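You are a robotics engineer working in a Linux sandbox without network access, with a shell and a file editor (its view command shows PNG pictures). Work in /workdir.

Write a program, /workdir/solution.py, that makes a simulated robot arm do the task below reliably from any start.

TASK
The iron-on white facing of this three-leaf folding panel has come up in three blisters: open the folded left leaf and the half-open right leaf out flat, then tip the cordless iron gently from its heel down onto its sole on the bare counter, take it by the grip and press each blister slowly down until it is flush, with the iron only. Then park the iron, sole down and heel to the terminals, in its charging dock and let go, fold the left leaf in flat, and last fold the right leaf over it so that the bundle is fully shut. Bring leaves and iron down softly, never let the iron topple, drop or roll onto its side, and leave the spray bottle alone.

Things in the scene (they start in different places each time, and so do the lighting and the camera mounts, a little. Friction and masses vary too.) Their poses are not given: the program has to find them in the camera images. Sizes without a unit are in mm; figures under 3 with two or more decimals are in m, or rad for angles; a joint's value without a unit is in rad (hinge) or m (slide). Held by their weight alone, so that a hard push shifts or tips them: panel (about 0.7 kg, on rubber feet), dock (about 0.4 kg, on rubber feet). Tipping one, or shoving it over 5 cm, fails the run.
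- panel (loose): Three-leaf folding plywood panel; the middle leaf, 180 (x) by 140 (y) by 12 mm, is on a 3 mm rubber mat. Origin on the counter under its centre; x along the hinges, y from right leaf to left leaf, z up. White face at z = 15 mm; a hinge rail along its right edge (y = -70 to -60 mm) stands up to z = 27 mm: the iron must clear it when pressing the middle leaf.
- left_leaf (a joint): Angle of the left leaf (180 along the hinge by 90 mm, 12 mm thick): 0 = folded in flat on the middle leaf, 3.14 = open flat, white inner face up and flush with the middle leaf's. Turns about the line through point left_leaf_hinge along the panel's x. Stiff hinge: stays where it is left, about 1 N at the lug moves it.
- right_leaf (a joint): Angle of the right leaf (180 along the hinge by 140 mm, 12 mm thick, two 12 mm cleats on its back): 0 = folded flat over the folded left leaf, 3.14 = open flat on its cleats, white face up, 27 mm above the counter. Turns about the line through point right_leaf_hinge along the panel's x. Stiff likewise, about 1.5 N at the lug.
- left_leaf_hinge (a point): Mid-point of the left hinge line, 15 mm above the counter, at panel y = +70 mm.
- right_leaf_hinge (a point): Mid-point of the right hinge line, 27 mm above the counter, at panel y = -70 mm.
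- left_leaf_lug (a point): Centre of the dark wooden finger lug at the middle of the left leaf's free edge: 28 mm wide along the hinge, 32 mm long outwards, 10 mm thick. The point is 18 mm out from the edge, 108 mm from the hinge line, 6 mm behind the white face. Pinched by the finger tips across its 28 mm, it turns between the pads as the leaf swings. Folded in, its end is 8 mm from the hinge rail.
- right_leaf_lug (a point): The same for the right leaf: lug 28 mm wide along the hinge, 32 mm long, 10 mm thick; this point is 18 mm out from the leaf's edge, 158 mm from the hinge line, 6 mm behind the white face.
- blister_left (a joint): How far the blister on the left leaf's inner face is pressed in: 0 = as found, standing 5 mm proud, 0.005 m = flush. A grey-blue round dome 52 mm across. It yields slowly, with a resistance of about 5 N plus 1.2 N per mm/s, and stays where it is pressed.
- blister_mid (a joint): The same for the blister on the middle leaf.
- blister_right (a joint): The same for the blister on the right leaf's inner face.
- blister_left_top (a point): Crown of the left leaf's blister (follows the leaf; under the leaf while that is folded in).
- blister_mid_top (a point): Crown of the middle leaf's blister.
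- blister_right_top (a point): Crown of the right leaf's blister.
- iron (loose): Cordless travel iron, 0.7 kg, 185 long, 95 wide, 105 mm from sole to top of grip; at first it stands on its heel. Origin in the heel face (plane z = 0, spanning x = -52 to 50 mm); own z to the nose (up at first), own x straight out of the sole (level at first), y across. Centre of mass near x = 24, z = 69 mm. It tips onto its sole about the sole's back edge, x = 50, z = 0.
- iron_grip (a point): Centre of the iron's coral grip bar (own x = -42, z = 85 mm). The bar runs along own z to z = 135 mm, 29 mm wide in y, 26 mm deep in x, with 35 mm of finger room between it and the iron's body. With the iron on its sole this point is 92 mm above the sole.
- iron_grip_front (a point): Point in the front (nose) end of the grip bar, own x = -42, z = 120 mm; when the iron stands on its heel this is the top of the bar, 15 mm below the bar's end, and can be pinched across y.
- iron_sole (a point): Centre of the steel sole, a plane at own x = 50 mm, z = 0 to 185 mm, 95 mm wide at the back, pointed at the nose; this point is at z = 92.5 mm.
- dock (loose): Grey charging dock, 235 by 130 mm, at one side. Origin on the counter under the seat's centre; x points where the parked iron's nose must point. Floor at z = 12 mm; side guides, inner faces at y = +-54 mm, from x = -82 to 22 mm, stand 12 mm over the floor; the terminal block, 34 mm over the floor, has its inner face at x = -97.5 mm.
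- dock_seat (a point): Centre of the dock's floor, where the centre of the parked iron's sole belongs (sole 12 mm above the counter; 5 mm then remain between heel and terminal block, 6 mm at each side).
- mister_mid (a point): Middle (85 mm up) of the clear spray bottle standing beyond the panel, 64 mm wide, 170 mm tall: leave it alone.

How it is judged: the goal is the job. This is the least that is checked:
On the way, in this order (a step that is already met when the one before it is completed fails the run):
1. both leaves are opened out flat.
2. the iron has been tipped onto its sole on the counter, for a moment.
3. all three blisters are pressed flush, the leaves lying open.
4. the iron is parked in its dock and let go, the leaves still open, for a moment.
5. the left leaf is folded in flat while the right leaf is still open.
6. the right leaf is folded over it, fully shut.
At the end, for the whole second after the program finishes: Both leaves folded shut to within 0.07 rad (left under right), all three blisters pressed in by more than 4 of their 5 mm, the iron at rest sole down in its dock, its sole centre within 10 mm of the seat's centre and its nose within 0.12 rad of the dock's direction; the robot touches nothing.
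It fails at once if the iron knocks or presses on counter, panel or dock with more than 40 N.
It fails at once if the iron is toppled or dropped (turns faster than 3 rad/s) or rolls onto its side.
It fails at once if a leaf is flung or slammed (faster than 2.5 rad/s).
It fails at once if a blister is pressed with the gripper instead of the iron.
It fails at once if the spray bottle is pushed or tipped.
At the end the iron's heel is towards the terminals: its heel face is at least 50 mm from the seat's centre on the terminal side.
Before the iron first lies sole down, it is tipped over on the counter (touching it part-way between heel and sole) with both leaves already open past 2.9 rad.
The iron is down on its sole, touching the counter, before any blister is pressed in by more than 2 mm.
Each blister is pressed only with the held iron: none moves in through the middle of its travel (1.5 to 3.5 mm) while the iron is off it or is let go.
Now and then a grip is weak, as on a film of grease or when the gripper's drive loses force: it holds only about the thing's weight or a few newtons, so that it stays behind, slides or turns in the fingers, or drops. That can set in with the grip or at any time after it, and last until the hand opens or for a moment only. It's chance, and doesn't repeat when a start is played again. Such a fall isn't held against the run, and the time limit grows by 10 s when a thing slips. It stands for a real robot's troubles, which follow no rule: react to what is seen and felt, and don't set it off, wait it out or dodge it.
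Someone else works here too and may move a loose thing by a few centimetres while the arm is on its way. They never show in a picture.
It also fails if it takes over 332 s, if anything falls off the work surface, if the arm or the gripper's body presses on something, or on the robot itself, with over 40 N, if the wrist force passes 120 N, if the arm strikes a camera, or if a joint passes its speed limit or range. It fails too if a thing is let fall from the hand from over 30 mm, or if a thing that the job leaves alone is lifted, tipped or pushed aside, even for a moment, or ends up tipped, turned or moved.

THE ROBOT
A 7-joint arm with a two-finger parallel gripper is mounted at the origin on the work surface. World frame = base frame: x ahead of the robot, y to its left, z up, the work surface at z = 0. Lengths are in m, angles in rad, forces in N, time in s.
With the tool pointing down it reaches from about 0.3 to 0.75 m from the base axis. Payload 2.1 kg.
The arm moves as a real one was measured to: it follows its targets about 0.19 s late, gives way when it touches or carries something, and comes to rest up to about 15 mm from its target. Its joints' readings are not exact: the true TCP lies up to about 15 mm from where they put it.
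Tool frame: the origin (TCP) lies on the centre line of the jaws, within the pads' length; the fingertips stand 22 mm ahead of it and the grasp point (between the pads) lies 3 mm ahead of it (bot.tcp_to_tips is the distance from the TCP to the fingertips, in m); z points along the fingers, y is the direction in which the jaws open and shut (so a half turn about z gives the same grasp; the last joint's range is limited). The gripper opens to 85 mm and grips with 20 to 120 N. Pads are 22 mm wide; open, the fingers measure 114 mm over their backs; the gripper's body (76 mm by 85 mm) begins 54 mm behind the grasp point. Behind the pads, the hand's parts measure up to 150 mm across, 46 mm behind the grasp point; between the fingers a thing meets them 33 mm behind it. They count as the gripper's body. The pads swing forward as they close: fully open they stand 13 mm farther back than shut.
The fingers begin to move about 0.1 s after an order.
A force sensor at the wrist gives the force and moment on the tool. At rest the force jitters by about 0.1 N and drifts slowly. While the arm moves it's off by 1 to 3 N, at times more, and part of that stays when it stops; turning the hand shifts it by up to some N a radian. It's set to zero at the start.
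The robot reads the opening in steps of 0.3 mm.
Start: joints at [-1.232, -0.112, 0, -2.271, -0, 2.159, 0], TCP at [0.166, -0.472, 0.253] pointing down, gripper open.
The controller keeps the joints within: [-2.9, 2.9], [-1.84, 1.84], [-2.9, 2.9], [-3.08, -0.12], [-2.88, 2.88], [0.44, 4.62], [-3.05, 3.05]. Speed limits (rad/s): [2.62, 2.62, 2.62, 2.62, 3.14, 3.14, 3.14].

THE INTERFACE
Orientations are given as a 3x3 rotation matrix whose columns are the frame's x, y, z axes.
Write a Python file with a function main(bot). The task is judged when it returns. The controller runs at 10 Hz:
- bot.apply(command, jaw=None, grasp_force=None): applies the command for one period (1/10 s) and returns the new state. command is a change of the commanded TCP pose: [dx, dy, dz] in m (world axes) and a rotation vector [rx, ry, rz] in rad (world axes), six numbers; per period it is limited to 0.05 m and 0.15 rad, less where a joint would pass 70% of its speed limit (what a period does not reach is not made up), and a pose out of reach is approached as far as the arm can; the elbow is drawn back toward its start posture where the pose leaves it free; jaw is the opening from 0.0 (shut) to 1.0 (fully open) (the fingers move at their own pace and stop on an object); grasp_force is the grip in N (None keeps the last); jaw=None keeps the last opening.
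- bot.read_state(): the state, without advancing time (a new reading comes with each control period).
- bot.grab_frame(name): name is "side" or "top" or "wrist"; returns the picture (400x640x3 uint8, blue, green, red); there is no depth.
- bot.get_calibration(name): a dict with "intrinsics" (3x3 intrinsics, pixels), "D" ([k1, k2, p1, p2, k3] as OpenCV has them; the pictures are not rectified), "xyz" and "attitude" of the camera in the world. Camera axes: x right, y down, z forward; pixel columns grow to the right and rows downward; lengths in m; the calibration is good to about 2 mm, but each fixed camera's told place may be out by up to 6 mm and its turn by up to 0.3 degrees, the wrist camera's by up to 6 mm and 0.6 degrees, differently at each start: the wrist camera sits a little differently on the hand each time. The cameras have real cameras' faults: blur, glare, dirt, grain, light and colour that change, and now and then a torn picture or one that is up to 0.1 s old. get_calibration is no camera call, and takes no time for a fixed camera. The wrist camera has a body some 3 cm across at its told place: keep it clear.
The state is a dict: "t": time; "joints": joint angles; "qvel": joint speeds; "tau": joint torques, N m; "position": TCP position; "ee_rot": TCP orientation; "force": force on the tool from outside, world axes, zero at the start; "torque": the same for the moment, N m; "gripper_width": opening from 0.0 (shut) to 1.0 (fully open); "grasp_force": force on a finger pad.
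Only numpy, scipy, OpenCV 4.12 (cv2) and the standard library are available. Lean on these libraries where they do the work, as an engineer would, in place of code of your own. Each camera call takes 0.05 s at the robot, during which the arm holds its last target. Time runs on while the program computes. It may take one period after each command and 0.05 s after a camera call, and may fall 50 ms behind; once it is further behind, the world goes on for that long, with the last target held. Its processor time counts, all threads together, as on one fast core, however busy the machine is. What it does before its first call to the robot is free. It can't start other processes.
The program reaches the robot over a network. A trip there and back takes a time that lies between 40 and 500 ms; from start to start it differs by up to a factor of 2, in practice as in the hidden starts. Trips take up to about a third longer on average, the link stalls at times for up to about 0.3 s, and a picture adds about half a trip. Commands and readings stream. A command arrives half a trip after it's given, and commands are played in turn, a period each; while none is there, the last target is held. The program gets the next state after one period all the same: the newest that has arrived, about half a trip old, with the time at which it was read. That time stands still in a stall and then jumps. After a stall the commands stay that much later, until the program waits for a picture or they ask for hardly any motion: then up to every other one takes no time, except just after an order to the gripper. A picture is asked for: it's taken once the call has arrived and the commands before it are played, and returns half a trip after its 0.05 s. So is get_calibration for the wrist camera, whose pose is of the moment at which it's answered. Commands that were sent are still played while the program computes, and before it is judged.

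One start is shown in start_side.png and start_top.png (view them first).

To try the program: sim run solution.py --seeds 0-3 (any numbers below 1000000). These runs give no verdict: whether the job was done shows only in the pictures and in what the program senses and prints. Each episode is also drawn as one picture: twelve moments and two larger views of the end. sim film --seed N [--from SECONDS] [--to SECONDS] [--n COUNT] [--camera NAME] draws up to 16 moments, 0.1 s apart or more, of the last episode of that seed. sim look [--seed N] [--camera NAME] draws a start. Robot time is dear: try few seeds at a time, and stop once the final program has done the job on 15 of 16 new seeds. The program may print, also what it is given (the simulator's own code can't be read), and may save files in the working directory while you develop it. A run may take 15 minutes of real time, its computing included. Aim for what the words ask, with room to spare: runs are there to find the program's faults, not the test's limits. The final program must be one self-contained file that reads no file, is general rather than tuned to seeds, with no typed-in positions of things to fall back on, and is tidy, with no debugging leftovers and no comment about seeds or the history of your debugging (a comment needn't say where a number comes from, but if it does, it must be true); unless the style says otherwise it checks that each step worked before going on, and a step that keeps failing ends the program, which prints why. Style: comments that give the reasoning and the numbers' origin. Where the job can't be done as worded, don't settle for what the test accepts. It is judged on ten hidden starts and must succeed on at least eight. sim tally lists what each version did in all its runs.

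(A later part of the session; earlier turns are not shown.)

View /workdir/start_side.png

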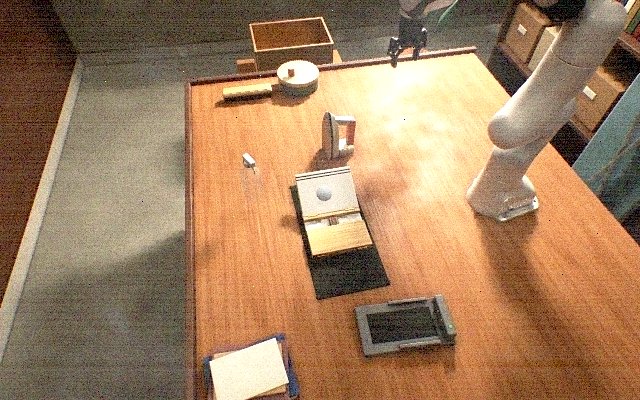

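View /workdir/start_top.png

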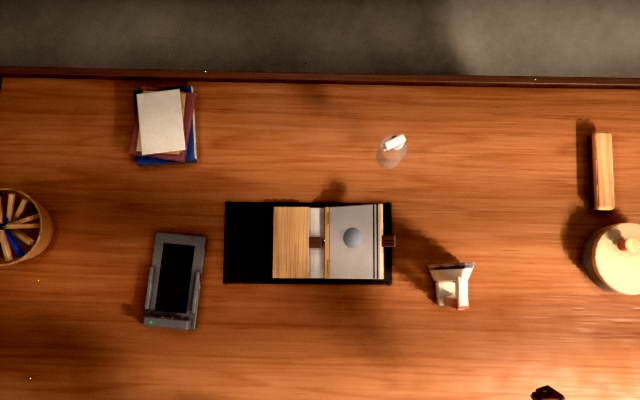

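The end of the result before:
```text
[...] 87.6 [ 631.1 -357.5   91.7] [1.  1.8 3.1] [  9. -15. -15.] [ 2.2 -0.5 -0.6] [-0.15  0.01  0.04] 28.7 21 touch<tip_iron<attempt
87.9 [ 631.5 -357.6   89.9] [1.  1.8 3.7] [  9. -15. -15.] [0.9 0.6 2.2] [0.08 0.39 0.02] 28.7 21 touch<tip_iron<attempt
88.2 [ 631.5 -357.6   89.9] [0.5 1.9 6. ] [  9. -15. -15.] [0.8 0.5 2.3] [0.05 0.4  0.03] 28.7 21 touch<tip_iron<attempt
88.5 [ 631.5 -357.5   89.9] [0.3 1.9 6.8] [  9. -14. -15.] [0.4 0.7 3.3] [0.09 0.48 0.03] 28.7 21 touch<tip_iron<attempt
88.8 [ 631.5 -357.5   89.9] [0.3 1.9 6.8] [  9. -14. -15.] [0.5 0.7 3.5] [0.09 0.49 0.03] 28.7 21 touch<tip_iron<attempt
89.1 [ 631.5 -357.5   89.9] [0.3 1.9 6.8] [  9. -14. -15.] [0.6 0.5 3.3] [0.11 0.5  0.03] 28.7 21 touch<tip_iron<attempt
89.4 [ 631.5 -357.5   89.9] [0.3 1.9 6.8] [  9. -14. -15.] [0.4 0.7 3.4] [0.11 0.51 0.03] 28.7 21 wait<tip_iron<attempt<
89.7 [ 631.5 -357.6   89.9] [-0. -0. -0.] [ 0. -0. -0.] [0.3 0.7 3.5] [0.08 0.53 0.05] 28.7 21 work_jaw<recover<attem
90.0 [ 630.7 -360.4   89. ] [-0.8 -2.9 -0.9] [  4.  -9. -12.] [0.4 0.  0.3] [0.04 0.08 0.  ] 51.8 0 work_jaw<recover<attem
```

```bash
cd /workdir; sim film --seed 4 --from 45 --to 58.5 --n 16 --camera wrist
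```

```text
picture: /workdir/pics/part_0_4.png
```

View /workdir/pics/part_0_4.png

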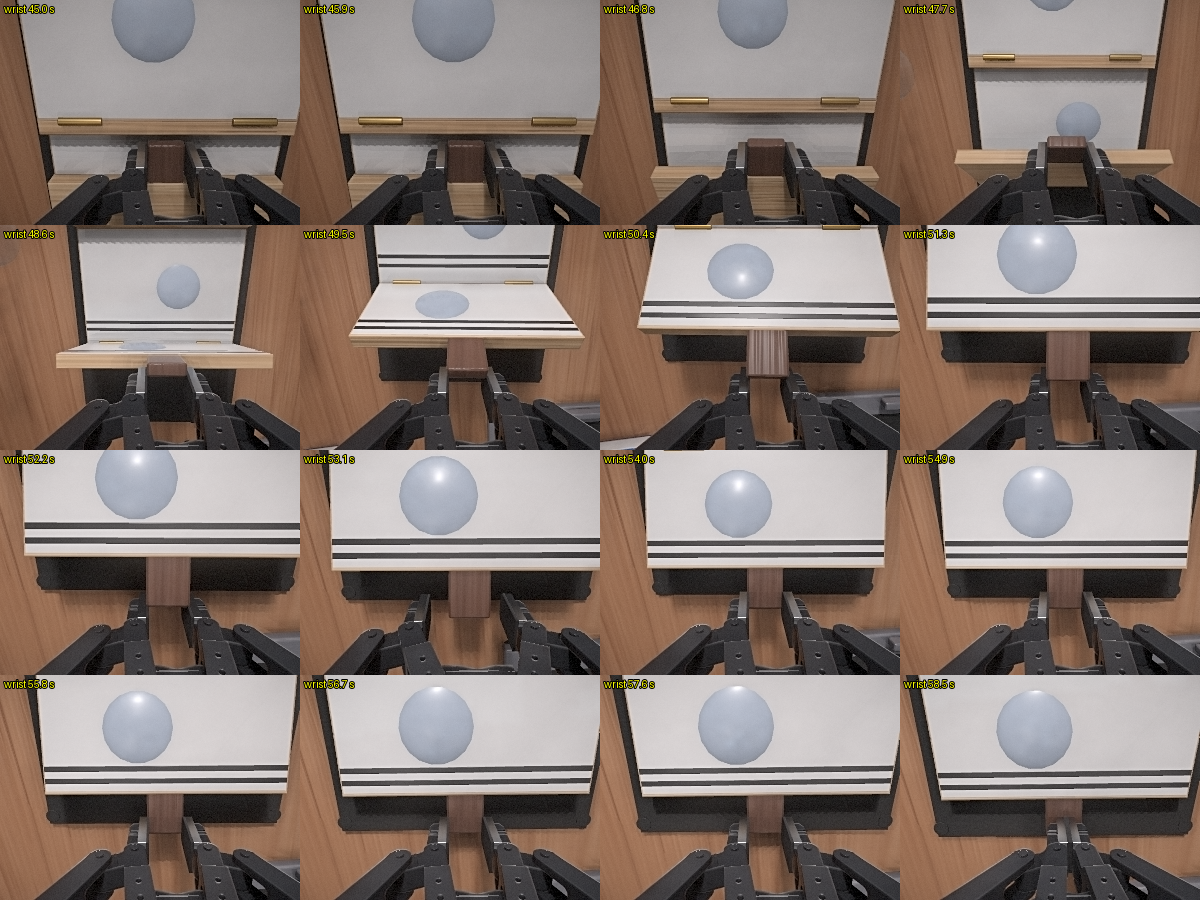

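```bash
cd /workdir; R=data/r_15010_743.pkl; python3 dev/show.py $R steps 99.5 103.3 3; echo; python3 dev/show.py $R steps 107 117 3; echo; python3 dev/show.py $R steps 143 150 3; echo; python3 dev/show.py $R steps 155 162 3;echo;python3 dev/show.py $R steps 170 177 3;  python3 dev/show.py $R pic "[16,17,25,27,29,31,32,33,36,53,55,57]"
```

View /workdir/m.png

```text
99.5 [ 584.3 -349.8  118.2] [-0.7 -0.3 11.3] [0. 1. 0.] [ 0.4 -0.3 -1. ] [0.07 0.05 0.  ] 59.9 0 move<pinch_grip<take_i
99.8 [ 584.6 -349.5  106.6] [-0.4 -0.1  9.2] [-0.  2.  1.] [1.1 0.7 0.1] [0.06 0.03 0.01] 59.9 0 move<pinch_grip<take_i
100.1 [ 584.8 -349.7   97.7] [-0.2 -0.3  1.8] [-1.  1.  2.] [ 0.7 -0.4 -0.2] [0.05 0.04 0.  ] 59.9 0 settle<pinch_grip<take
100.4 [ 584.7 -349.7   96. ] [-0.2 -0.3  0.2] [-1.  1.  2.] [ 0.8 -0.2  0.2] [0.06 0.04 0.  ] 59.9 0 work_jaw<pinch_grip<ta
100.7 [ 584.7 -349.7   96. ] [-0.2 -0.3  0.2] [-1.  1.  2.] [0.8 0.1 0.2] [0.05 0.04 0.  ] 30.5 0 work_jaw<pinch_grip<ta
101.0 [ 584.8 -350.2   96.4] [-0.2 -0.7 -1.5] [-2.  1.  1.] [ 0.5 -0.5  0.9] [ 0.24  0.08 -0.01] 27.8 110 move<take_iron<press<a
101.3 [ 585.1 -350.2   97.2] [  0.2  -0.6 -16.7] [-2. -1.  1.] [ 0.5 -0.3 -7.5] [0.09 0.05 0.01] 27.8 109 move<take_iron<press<a
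101.6 [ 586.3 -351.2  110.3] [  1.4  -1.3 -21.6] [-2. -2. -0.] [ 0.2 -0.5 -7.5] [ 0.1   0.04 -0.  ] 27.8 109 move<take_iron<press<a
101.9 [ 588.7 -352.9  131.3] [  3.8  -2.8 -18.6] [-4. -4. -1.] [ 0.2  0.6 -8.1] [0.08 0.   0.01] 27.8 109 move<take_iron<press<a
102.2 [ 588.5 -353.1  148.3] [ 3.7 -3.  -7.7] [-4. -3. -2.] [ 0.6  0.4 -6.6] [0.08 0.02 0.  ] 27.8 109 move<take_iron<press<a
102.5 [ 588.1 -352.8  155.2] [ 3.2 -2.7 -0.8] [-4. -3. -3.] [ 1.1 -0.2 -7.2] [ 0.05 -0.02  0.01] 27.8 109 settle<take_iron<press
102.8 [ 585.  -350.7  153.1] [ 0.2 -0.5 -2.9] [ 1.  1. -2.] [ 0.3 -0.1 -8. ] [0.08 0.02 0.01] 27.8 109 settle<take_iron<press

107.1 [ 556.4 -121.3  155.8] [-0.   1.5  0.9] [-1.  2.  3.] [ 0.8  0.4 -7.4] [ 0.12 -0.01  0.01] 27.8 109 move<press<attempt<run
107.4 [ 556.  -122.2  155.2] [-0.1  3.   9.4] [-1.  1.  0.] [ 0.7  0.2 -7.1] [ 0.13 -0.03  0.  ] 27.8 109 move<press<attempt<run
107.7 [ 553.4 -128.9  147.4] [-2.7 -2.2  7.5] [-3. -1. -5.] [ 1.   0.3 -7.6] [0.05 0.03 0.01] 27.8 109 move<press<attempt<run
108.0 [ 553.5 -128.3  140.3] [-2.5 -1.6  0.4] [-2.  3. -0.] [ 0.4 -0.4 -7.7] [0.05 0.04 0.01] 27.8 109 settle<press<attempt<r
108.3 [ 557.2 -122.7  140.7] [1.1 4.  0.8] [-3.  0. 11.] [ 0.7  0.6 -7.5] [ 0.16 -0.03  0.01] 27.8 109 settle<press<attempt<r
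108.6 [ 556.1 -128.1  140.7] [ 0.1 -1.4  0.8] [-1. -0. -4.] [ 0.5  0.1 -7.2] [0.07 0.02 0.  ] 27.8 109 settle<press<attempt<r
108.9 [ 555.7 -129.5  140.7] [-0.3 -2.9  0.8] [ 1. -1. -7.] [-0.  -0.2 -7.4] [0.04 0.04 0.  ] 27.8 109 settle<press<attempt<r
109.2 [ 557.2 -122.9  140.7] [1.2 3.7 0.8] [ 1. -1.  5.] [ 0.4  0.1 -7.6] [0.12 0.01 0.01] 27.8 109 settle<press<attempt<r
109.5 [ 556.9 -124.   140.6] [0.9 2.6 1.9] [-0. -0.  4.] [ 0.4  0.2 -7.5] [0.06 0.02 0.  ] 27.8 109 touch<press<attempt<ru
109.8 [ 555.9 -125.4  139.1] [-0.1  1.3  2.2] [-1. -0.  1.] [ 0.7  0.1 -7.7] [0.09 0.01 0.01] 27.8 109 touch<press<attempt<ru
110.1 [ 555.5 -125.3  137.1] [-0.5  1.4  1.9] [-1.  0.  2.] [ 1.   0.1 -7.4] [0.08 0.01 0.  ] 27.8 109 touch<press<attempt<ru
110.4 [ 555.6 -125.3  135.3] [-0.5  1.3  2. ] [-1.  0.  2.] [ 0.3  0.1 -7.7] [0.09 0.02 0.  ] 27.8 109 touch<press<attempt<ru
110.7 [ 555.5 -125.4  133.5] [-0.5  1.3  2. ] [-2.  0.  2.] [ 1.2 -0.1 -7.5] [ 0.08 -0.    0.  ] 27.8 109 touch<press<attempt<ru
111.0 [ 555.5 -125.5  131.7] [-0.5  1.2  2. ] [-2.  0.  2.] [ 0.4  0.  -7.4] [0.09 0.02 0.  ] 27.8 109 touch<press<attempt<ru
111.3 [ 555.5 -125.5  130. ] [-0.5  1.2  2.1] [-2.  0.  2.] [ 0.6  0.  -7.6] [0.09 0.01 0.01] 27.8 109 touch<press<attempt<ru
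111.6 [ 555.5 -125.5  128.2] [-0.5  1.1  2.1] [-2.  0.  2.] [ 0.5 -0.2 -7.5] [ 0.1   0.01 -0.  ] 27.8 109 touch<press<attempt<ru
111.9 [ 555.8 -125.6  127.7] [-0.3  1.1  3.4] [-3. -1.  2.] [ 0.2  0.3 -6.4] [0.11 0.08 0.03] 27.8 109 touch<press<attempt<ru
112.2 [ 555.9 -125.6  127.7] [-0.1  1.   3.8] [-3. -2.  2.] [-0.1  0.3 -5.6] [0.14 0.14 0.03] 27.8 109 touch<press<attempt<ru
112.5 [ 556.  -125.6  127.7] [-0.   1.   3.8] [-4. -2.  2.] [-0.1  0.3 -5.4] [0.15 0.14 0.02] 27.8 109 touch<press<attempt<ru
112.8 [ 556.  -125.6  127.7] [-0.   1.1  3.8] [-4. -2.  3.] [-0.   0.3 -5.4] [0.16 0.14 0.01] 27.8 109 touch<press<attempt<ru
113.1 [ 556.1 -125.3  127.7] [0.1 0.3 1.6] [-0. -0.  1.] [ 0.3 -0.4 -7.1] [ 0.04  0.02 -0.02] 27.8 109 touch<put_down<recover
113.4 [ 556.5 -123.8  127.7] [0.5 1.9 6. ] [-1. -1.  2.] [-0.4  0.4 -4.9] [0.13 0.17 0.01] 27.8 109 touch<put_down<recover
113.7 [ 557.  -123.9  127.5] [ 1.   1.7 10.3] [-2. -4.  2.] [-0.9  0.4 -2.2] [0.18 0.33 0.02] 27.8 109 touch<put_down<recover
114.0 [ 557.2 -123.9  127. ] [ 1.2  1.7 14.3] [-2. -7.  2.] [-1.5  0.8 -0.4] [ 0.23  0.47 -0.02] 27.8 109 touch<put_down<recover
114.3 [ 557.  -123.8  126.1] [ 1.   1.8 17.9] [ -3. -10.   2.] [-2.1  0.9  1. ] [ 0.27  0.54 -0.02] 27.8 110 touch<put_down<recover
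114.6 [ 556.6 -123.6  125.2] [-0.4  0.2 -0.9] [-0. -1.  0.] [ 0.5 -1.  -1.5] [-0.34 -0.1  -0.05] 27.8 109 wait<let_go<put_down<r
114.9 [ 556.5 -123.3  125.1] [-0.5  0.5 -1. ] [-0. -1.  0.] [ 2.  -0.9 -4.5] [-0.27 -0.36 -0.  ] 28.4 57 work_jaw<let_go<put_do
115.2 [ 557.  -121.3  125.6] [-0.   2.5 -0.5] [-0. -1.  3.] [ 0.3  0.1 -0.2] [ 0.08  0.07 -0.  ] 59.9 0 work_jaw<let_go<put_do
115.5 [ 557.  -121.2  125.7] [  0.1   2.6 -10.4] [-1. -1.  3.] [ 0.2  0.1 -0.2] [0.08 0.07 0.  ] 59.9 0 move<let_go<put_down<r
115.8 [ 558.1 -121.7  135.7] [  1.5   1.8 -28.8] [-1. -1.  2.] [ 0.3 -0.1 -0.1] [0.08 0.08 0.01] 59.9 0 move<let_go<put_down<r
116.1 [ 560.3 -122.8  165.2] [ 0.1 -0.1  9.2] [-0. -2. -1.] [1.  0.6 0. ] [0.08 0.06 0.  ] 59.9 0 halt<recover<attempt<r
116.4 [ 559.7 -120.9  165.9] [-0.5  1.8 -6.1] [1. 3. 2.] [ 0.9  0.4 -0.5] [ 0.09  0.07 -0.  ] 59.9 0 move<recover<attempt<r
116.7 [ 562.1 -120.6  171.7] [  1.9   2.1 -21.6] [-0. -0.  3.] [ 0.3 -0.7  0. ] [0.07 0.08 0.  ] 59.9 0 move<recover<attempt<r
117.0 [ 563.5 -121.4  193.9] [ 3.8  1.4 -5. ] [-5. -7.  2.] [0.3 0.4 0.4] [0.08 0.07 0.  ] 59.9 0 move<home_in<take_iron

143.1 [534.3  10.3 145.7] [-2.5 -2.5  9.7] [ 1. -0. -6.] [ 0.5  0.3 -7. ] [0.05 0.09 0.01] 26.8 109 move<press<attempt<run
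143.4 [536.6  11.6 135. ] [-1.  -2.1  5.5] [ 1. -0. -3.] [ 0.8 -0.6 -8.1] [0.03 0.07 0.01] 26.8 109 move<press<attempt<run
143.7 [536.5  14.9 129.9] [-1.1  1.2  0.5] [-0.  2.  4.] [-1.  -0.3 -3.2] [-0.11  0.53 -0.01] 26.8 109 settle<press<attempt<r
144.0 [536.6  14.6 130. ] [-1.   0.9  0.5] [-1.  2.  4.] [-1.4  1.8 -3.7] [0.65 0.64 0.03] 26.8 109 settle<press<attempt<r
144.3 [538.1  11.5 130. ] [ 0.5 -2.2  1.2] [-2. -2. -1.] [ 0.6  0.5 -6.4] [ 0.21  0.17 -0.  ] 26.8 109 touch<press<attempt<ru
144.6 [538.4  11.1 130. ] [ 0.9 -2.6  2.9] [-2. -2. -2.] [-0.1  0.3 -5.4] [0.24 0.33 0.04] 26.8 109 touch<press<attempt<ru
144.9 [538.5  11.2 130. ] [ 0.9 -2.5  4.7] [-3. -2. -2.] [-0.4  0.4 -4.4] [0.28 0.43 0.03] 26.8 109 touch<press<attempt<ru
145.2 [538.5  11.2 129.9] [ 0.9 -2.5  5.3] [-3. -2. -1.] [-0.9  0.5 -3.1] [0.3  0.58 0.04] 26.8 109 press<attempt<run<main
145.5 [538.4  11.3 129.7] [ 0.8 -2.4  5. ] [-4. -2. -1.] [-1.2  0.5 -1.3] [0.31 0.55 0.04] 26.8 110 press<attempt<run<main
145.8 [538.3  11.3 129.1] [ 0.7 -2.4  4.4] [-4. -1. -1.] [-1.   0.4  0.4] [ 0.33  0.41 -0.01] 26.8 110 press<attempt<run<main
146.1 [538.2  11.3 128.1] [ 0.6 -2.4  3.4] [-5. -0. -1.] [-0.7  0.7  2. ] [0.35 0.31 0.01] 26.8 110 press<attempt<run<main
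146.4 [538.1  11.3 126.8] [ 0.6 -2.3  2.1] [-5.  0. -0.] [-0.5  0.6  3. ] [0.35 0.18 0.01] 26.8 110 press<attempt<run<main
146.7 [538.2  11.3 125.3] [ 0.6 -2.3  0.6] [-5.  1. -0.] [0.6 0.8 4.5] [0.38 0.04 0.03] 26.8 110 press<attempt<run<main
147.0 [538.4  11.2 125. ] [ 0.8 -2.5  0.3] [-5.  0. -1.] [1.6 0.9 6.5] [ 0.67 -0.01  0.04] 26.8 111 press<attempt<run<main
147.3 [538.3  11.1 124.9] [ 0.8 -2.6  0.2] [-5.  0. -0.] [1.6 0.7 8.4] [ 0.73 -0.03  0.06] 26.8 111 press<attempt<run<main
147.6 [538.3  11.1 124.9] [ 0.7 -2.6  0.2] [-5.  0. -0.] [1.6 0.5 9.6] [ 0.78 -0.    0.06] 26.8 111 press<attempt<run<main
147.9 [538.3  11.1 124.8] [ 0.7 -2.6  0.2] [-6.  1. -0.] [ 1.5  0.9 10.5] [0.81 0.01 0.05] 26.8 111 press<attempt<run<main
148.2 [538.3  11.1 124.8] [ 0.7 -2.6  0.2] [-6.  1. -0.] [ 1.3  0.7 10.8] [0.83 0.03 0.04] 26.8 111 press<attempt<run<main
148.5 [538.3  11.1 124.8] [ 0.7 -2.6  0.1] [-6.  1. -0.] [ 1.4  0.6 11.1] [0.85 0.04 0.04] 26.8 111 press<attempt<run<main
148.8 [538.3  11.1 124.8] [ 0.7 -2.5  0.1] [-6.  1. -0.] [ 1.5  0.8 11.3] [0.88 0.05 0.03] 26.8 111 press<attempt<run<main
149.1 [538.3  11.1 124.8] [ 0.7 -2.5  0.1] [-6.  1. -0.] [ 1.2  0.9 11.2] [0.88 0.05 0.03] 26.8 111 press<attempt<run<main
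149.4 [538.3  11.1 124.8] [ 0.7 -2.5  0.1] [-6.  1.  0.] [ 1.3  0.9 11.6] [0.9  0.06 0.02] 26.8 111 press<attempt<run<main
149.7 [538.5  11.2 125. ] [ 0.9 -2.5 -5.7] [-6.  0.  0.] [0.3 1.2 7.2] [0.9  0.38 0.02] 26.8 111 move<press<attempt<run
150.0 [540.5  10.2 128.8] [  2.9  -3.5 -19.8] [-7. -3. -2.] [ 0.8 -0.  -7.7] [0.08 0.11 0.  ] 26.8 109 move<press<attempt<run

155.1 [579.  117.8 131.3] [ 1.2 -3.  -0. ] [-4. -0. -3.] [ 0.9  0.1 -7.2] [ 0.05  0.1  -0.01] 26.8 109 settle<press<attempt<r
155.3 [578.  122.5 131.3] [ 0.2  1.7 -0. ] [-2.  0.  3.] [ 0.4  0.7 -7.7] [0.13 0.11 0.  ] 26.8 109 settle<press<attempt<r
155.7 [577.7 122.9 131.1] [-0.1  2.1 -0. ] [ 1.  1. -1.] [ 0.5  0.4 -7.7] [ 0.1   0.11 -0.  ] 26.8 109 touch<press<attempt<ru
155.9 [578.1 120.1 130.8] [ 0.2 -0.7  1.2] [-0.  1. -2.] [ 0.5 -0.1 -7.3] [0.04 0.09 0.03] 26.8 109 touch<press<attempt<ru
156.2 [578.3 120.  130.6] [ 0.4 -0.8  2.8] [ 0. -0. -2.] [ 0.3  0.1 -6.1] [ 0.04  0.18 -0.02] 26.8 109 touch<press<attempt<ru
156.6 [578.5 120.  130.5] [ 0.6 -0.8  4.6] [ 1. -2. -2.] [ 0.1  0.  -4.9] [0.05 0.23 0.01] 26.8 109 touch<press<attempt<ru
156.8 [578.6 119.9 130.4] [ 0.7 -0.9  4.4] [ 1. -3. -2.] [-0.2  0.2 -3.3] [ 0.09  0.27 -0.01] 26.8 109 press<attempt<run<main
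157.2 [578.4 119.9 130.2] [ 0.5 -0.9  4.2] [ 1. -3. -2.] [-0.1  0.4 -1.6] [ 0.17  0.17 -0.01] 26.8 110 press<attempt<run<main
157.4 [578.1 119.9 129.7] [ 0.3 -0.9  3.7] [ 1. -3. -2.] [ 0.5  0.3 -0.4] [ 0.22 -0.02  0.03] 26.8 110 press<attempt<run<main
157.8 [577.9 119.8 128.9] [ 0.1 -1.   2.9] [ 1. -3. -2.] [0.3 0.6 0.9] [ 0.25 -0.13  0.02] 26.8 110 press<attempt<run<main
158.1 [577.8 119.8 127.7] [-0.  -1.   1.8] [ 1. -2. -2.] [0.7 0.7 2.2] [ 0.27 -0.26  0.04] 26.8 110 press<attempt<run<main
158.3 [577.7 119.8 126.2] [-0.1 -1.   0.3] [ 1. -1. -2.] [0.9 0.6 3.5] [ 0.28 -0.4   0.  ] 26.8 110 press<attempt<run<main
158.7 [578.1 119.9 125.6] [ 0.3 -0.9 -0.3] [ 1. -3. -2.] [2.8 0.9 6. ] [ 0.15 -0.57  0.07] 26.8 111 press<attempt<run<main
158.9 [578.2 119.9 125.5] [ 0.3 -0.9 -0.5] [ 1. -3. -2.] [3.4 1.2 7.6] [ 0.12 -0.65  0.07] 26.8 111 press<attempt<run<main
159.2 [578.2 119.9 125.4] [ 0.4 -0.9 -0.6] [ 1. -3. -2.] [3.8 1.2 8.6] [ 0.11 -0.68  0.07] 26.8 111 press<attempt<run<main
159.6 [578.2 119.9 125.3] [ 0.4 -0.9 -0.6] [ 1. -3. -2.] [4.  1.3 9.3] [ 0.12 -0.7   0.07] 26.8 111 press<attempt<run<main
159.8 [578.2 119.9 125.3] [ 0.4 -0.9 -0.7] [ 1. -3. -2.] [4.1 1.3 9.7] [ 0.11 -0.72  0.07] 26.8 111 press<attempt<run<main
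160.2 [578.2 119.9 125.3] [ 0.4 -0.9 -0.7] [ 1. -3. -2.] [4.2 1.5 9.9] [ 0.12 -0.72  0.07] 26.8 111 press<attempt<run<main
160.4 [578.2 119.9 125.3] [ 0.4 -0.9 -0.7] [ 1. -3. -2.] [ 4.   1.7 10. ] [ 0.11 -0.72  0.08] 26.8 111 press<attempt<run<main
160.8 [578.2 119.9 125.2] [ 0.4 -0.9 -0.7] [ 1. -3. -2.] [ 4.1  1.5 10.1] [ 0.12 -0.73  0.07] 26.8 111 press<attempt<run<main
161.1 [578.2 119.9 125.2] [ 0.4 -0.9 -0.7] [ 1. -3. -2.] [ 4.3  1.4 10.3] [ 0.13 -0.73  0.07] 26.8 111 press<attempt<run<main
161.3 [578.7 119.7 126.4] [  0.9  -1.1 -11.6] [ 1. -4. -2.] [ 0.1  0.  -7.4] [0.06 0.11 0.  ] 26.8 109 move<press<attempt<run
161.7 [580.1 118.9 135.5] [  2.3  -1.9 -18.5] [ 2. -2. -3.] [ 1.   0.5 -7.9] [0.06 0.11 0.01] 26.8 109 move<press<attempt<run
161.9 [582.  119.2 153.5] [ 6.3 -3.1 -2.9] [ 3. -5. -4.] [ 0.8  0.1 -7.1] [0.05 0.1  0.  ] 26.8 109 move<park<attempt<run

170.1 [432.4 329.5 136.6] [-1.9  2.8  2.9] [-3.  3.  6.] [ 0.9  0.4 -7.3] [0.11 0.15 0.  ] 26.8 109 settle<park<attempt<ru
170.4 [435.6 323.1 132.5] [ 1.3 -3.6 -1.2] [-3.  0. -6.] [ 0.5 -0.9 -7.5] [ 0.02  0.08 -0.  ] 26.8 109 settle<park<attempt<ru
170.7 [435.3 323.7 132.5] [ 1.  -3.  -1.2] [-4. -0. -5.] [ 0.5 -0.4 -7.6] [0.02 0.1  0.  ] 26.8 109 settle<park<attempt<ru
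171.0 [432.4 330.2 133.9] [-1.9  3.5  0.1] [-2. -3.  8.] [ 0.4  0.4 -7. ] [0.12 0.15 0.  ] 26.8 109 settle<park<attempt<ru
171.3 [434.6 327.9 134.2] [0.3 1.2 0.4] [ 2. -1. -0.] [ 0.9  0.2 -7.4] [0.05 0.09 0.  ] 26.8 109 settle<park<attempt<ru
171.6 [437.1 324.6 134.2] [ 2.8 -2.1  0.4] [ 2. -1. -4.] [ 0.8  0.1 -7.5] [0.01 0.12 0.  ] 26.8 109 settle<park<attempt<ru
171.9 [433.8 328.9 134.2] [-0.5  2.2  0.4] [ 2. -1.  5.] [ 0.6 -0.2 -7.3] [0.07 0.12 0.01] 26.8 109 settle<park<attempt<ru
172.2 [433.  329.6 133.9] [-1.3  2.9  0.2] [ 1. -1.  6.] [ 0.   0.2 -7.5] [0.09 0.14 0.01] 26.8 109 settle<park<attempt<ru
172.5 [435.9 323.6 132.9] [ 1.6 -3.1 -0.9] [-2. -0. -6.] [ 0.8 -0.1 -7.4] [-0.01  0.08 -0.  ] 26.8 109 settle<park<attempt<ru
172.8 [435.1 324.7 132.9] [ 0.8 -2.   1.5] [-2.  0. -3.] [ 0.5  0.  -7.8] [0.01 0.11 0.01] 26.8 109 move<park<attempt<run
173.1 [432.2 328.4 132.1] [-2.2  1.7  4.3] [-2.  1.  5.] [ 0.2  0.1 -7.1] [0.09 0.14 0.  ] 26.8 109 move<park<attempt<run
173.4 [433.2 326.  128. ] [-1.1 -0.7  3.8] [-2.  1.  1.] [ 0.7  0.  -7.5] [0.06 0.11 0.  ] 26.8 109 move<park<attempt<run
173.7 [435.2 324.1 124.4] [ 0.9 -2.6  3.8] [-2.  0. -4.] [ 0.7 -0.2 -7.7] [ 0.02  0.07 -0.  ] 26.8 109 move<park<attempt<run
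174.0 [434.4 326.2 122.4] [ 0.1 -0.5  3.7] [-1. -1.  0.] [ 0.8 -0.5 -4.1] [-0.3   0.19  0.05] 26.8 109 move<park<attempt<run
174.3 [433.9 327.  122.5] [-0.4  0.3  5.3] [-1. -1.  2.] [ 0.8 -0.3 -4.2] [-0.27  0.21  0.05] 26.8 109 touch<park<attempt<run
174.6 [433.9 327.  122.4] [-0.4  0.3  7.7] [-0. -1.  2.] [ 1.1 -0.6 -3.6] [-0.42  0.22  0.06] 26.8 109 touch<park<attempt<run
174.9 [434.  327.  122.3] [-0.3  0.3 10. ] [-0. -2.  2.] [ 1.1 -1.1 -2.2] [-0.57  0.3   0.07] 26.8 109 touch<park<attempt<run
175.2 [434.1 327.1 122.2] [-0.2  0.4 12.3] [-0. -2.  2.] [ 0.9 -1.3 -0.5] [-0.75  0.38  0.07] 26.8 110 touch<park<attempt<run
175.5 [434.1 327.1 122.2] [ 0.  0. -0.] [ 0. -0.  0.] [ 0.4 -1.7  1. ] [-0.91  0.5   0.05] 26.8 110 halt<let_go<park<attem
175.8 [433.8 327.1 122.2] [-0.2  0.   0. ] [-1.  1.  0.] [ 2.1 -0.3 -0.2] [-0.44 -0.02  0.09] 26.8 110 wait<let_go<park<attem
176.1 [433.4 327.7 122.4] [-0.6  0.6  0.2] [-1.  1.  2.] [ 0.9 -0.2 -0.1] [0.04 0.06 0.  ] 41.3 0 work_jaw<let_go<park<a
176.4 [432.7 329.4 122.7] [-1.3  2.3  0.6] [-0.  0.  5.] [ 0.4  0.1 -0.1] [0.05 0.07 0.  ] 59.9 0 work_jaw<let_go<park<a
176.7 [433.3 329.8 123.5] [ -0.7   2.7 -18.7] [ 1. -1.  5.] [0.3 0.2 0.2] [0.05 0.07 0.  ] 59.9 0 move<let_go<park<attem
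177.0 [435.4 331.1 141.5] [  1.5   4.  -24. ] [ 1. -1.  2.] [ 0.5  1.2 -0.5] [0.04 0.06 0.  ] 59.9 0 move<let_go<park<attem
```

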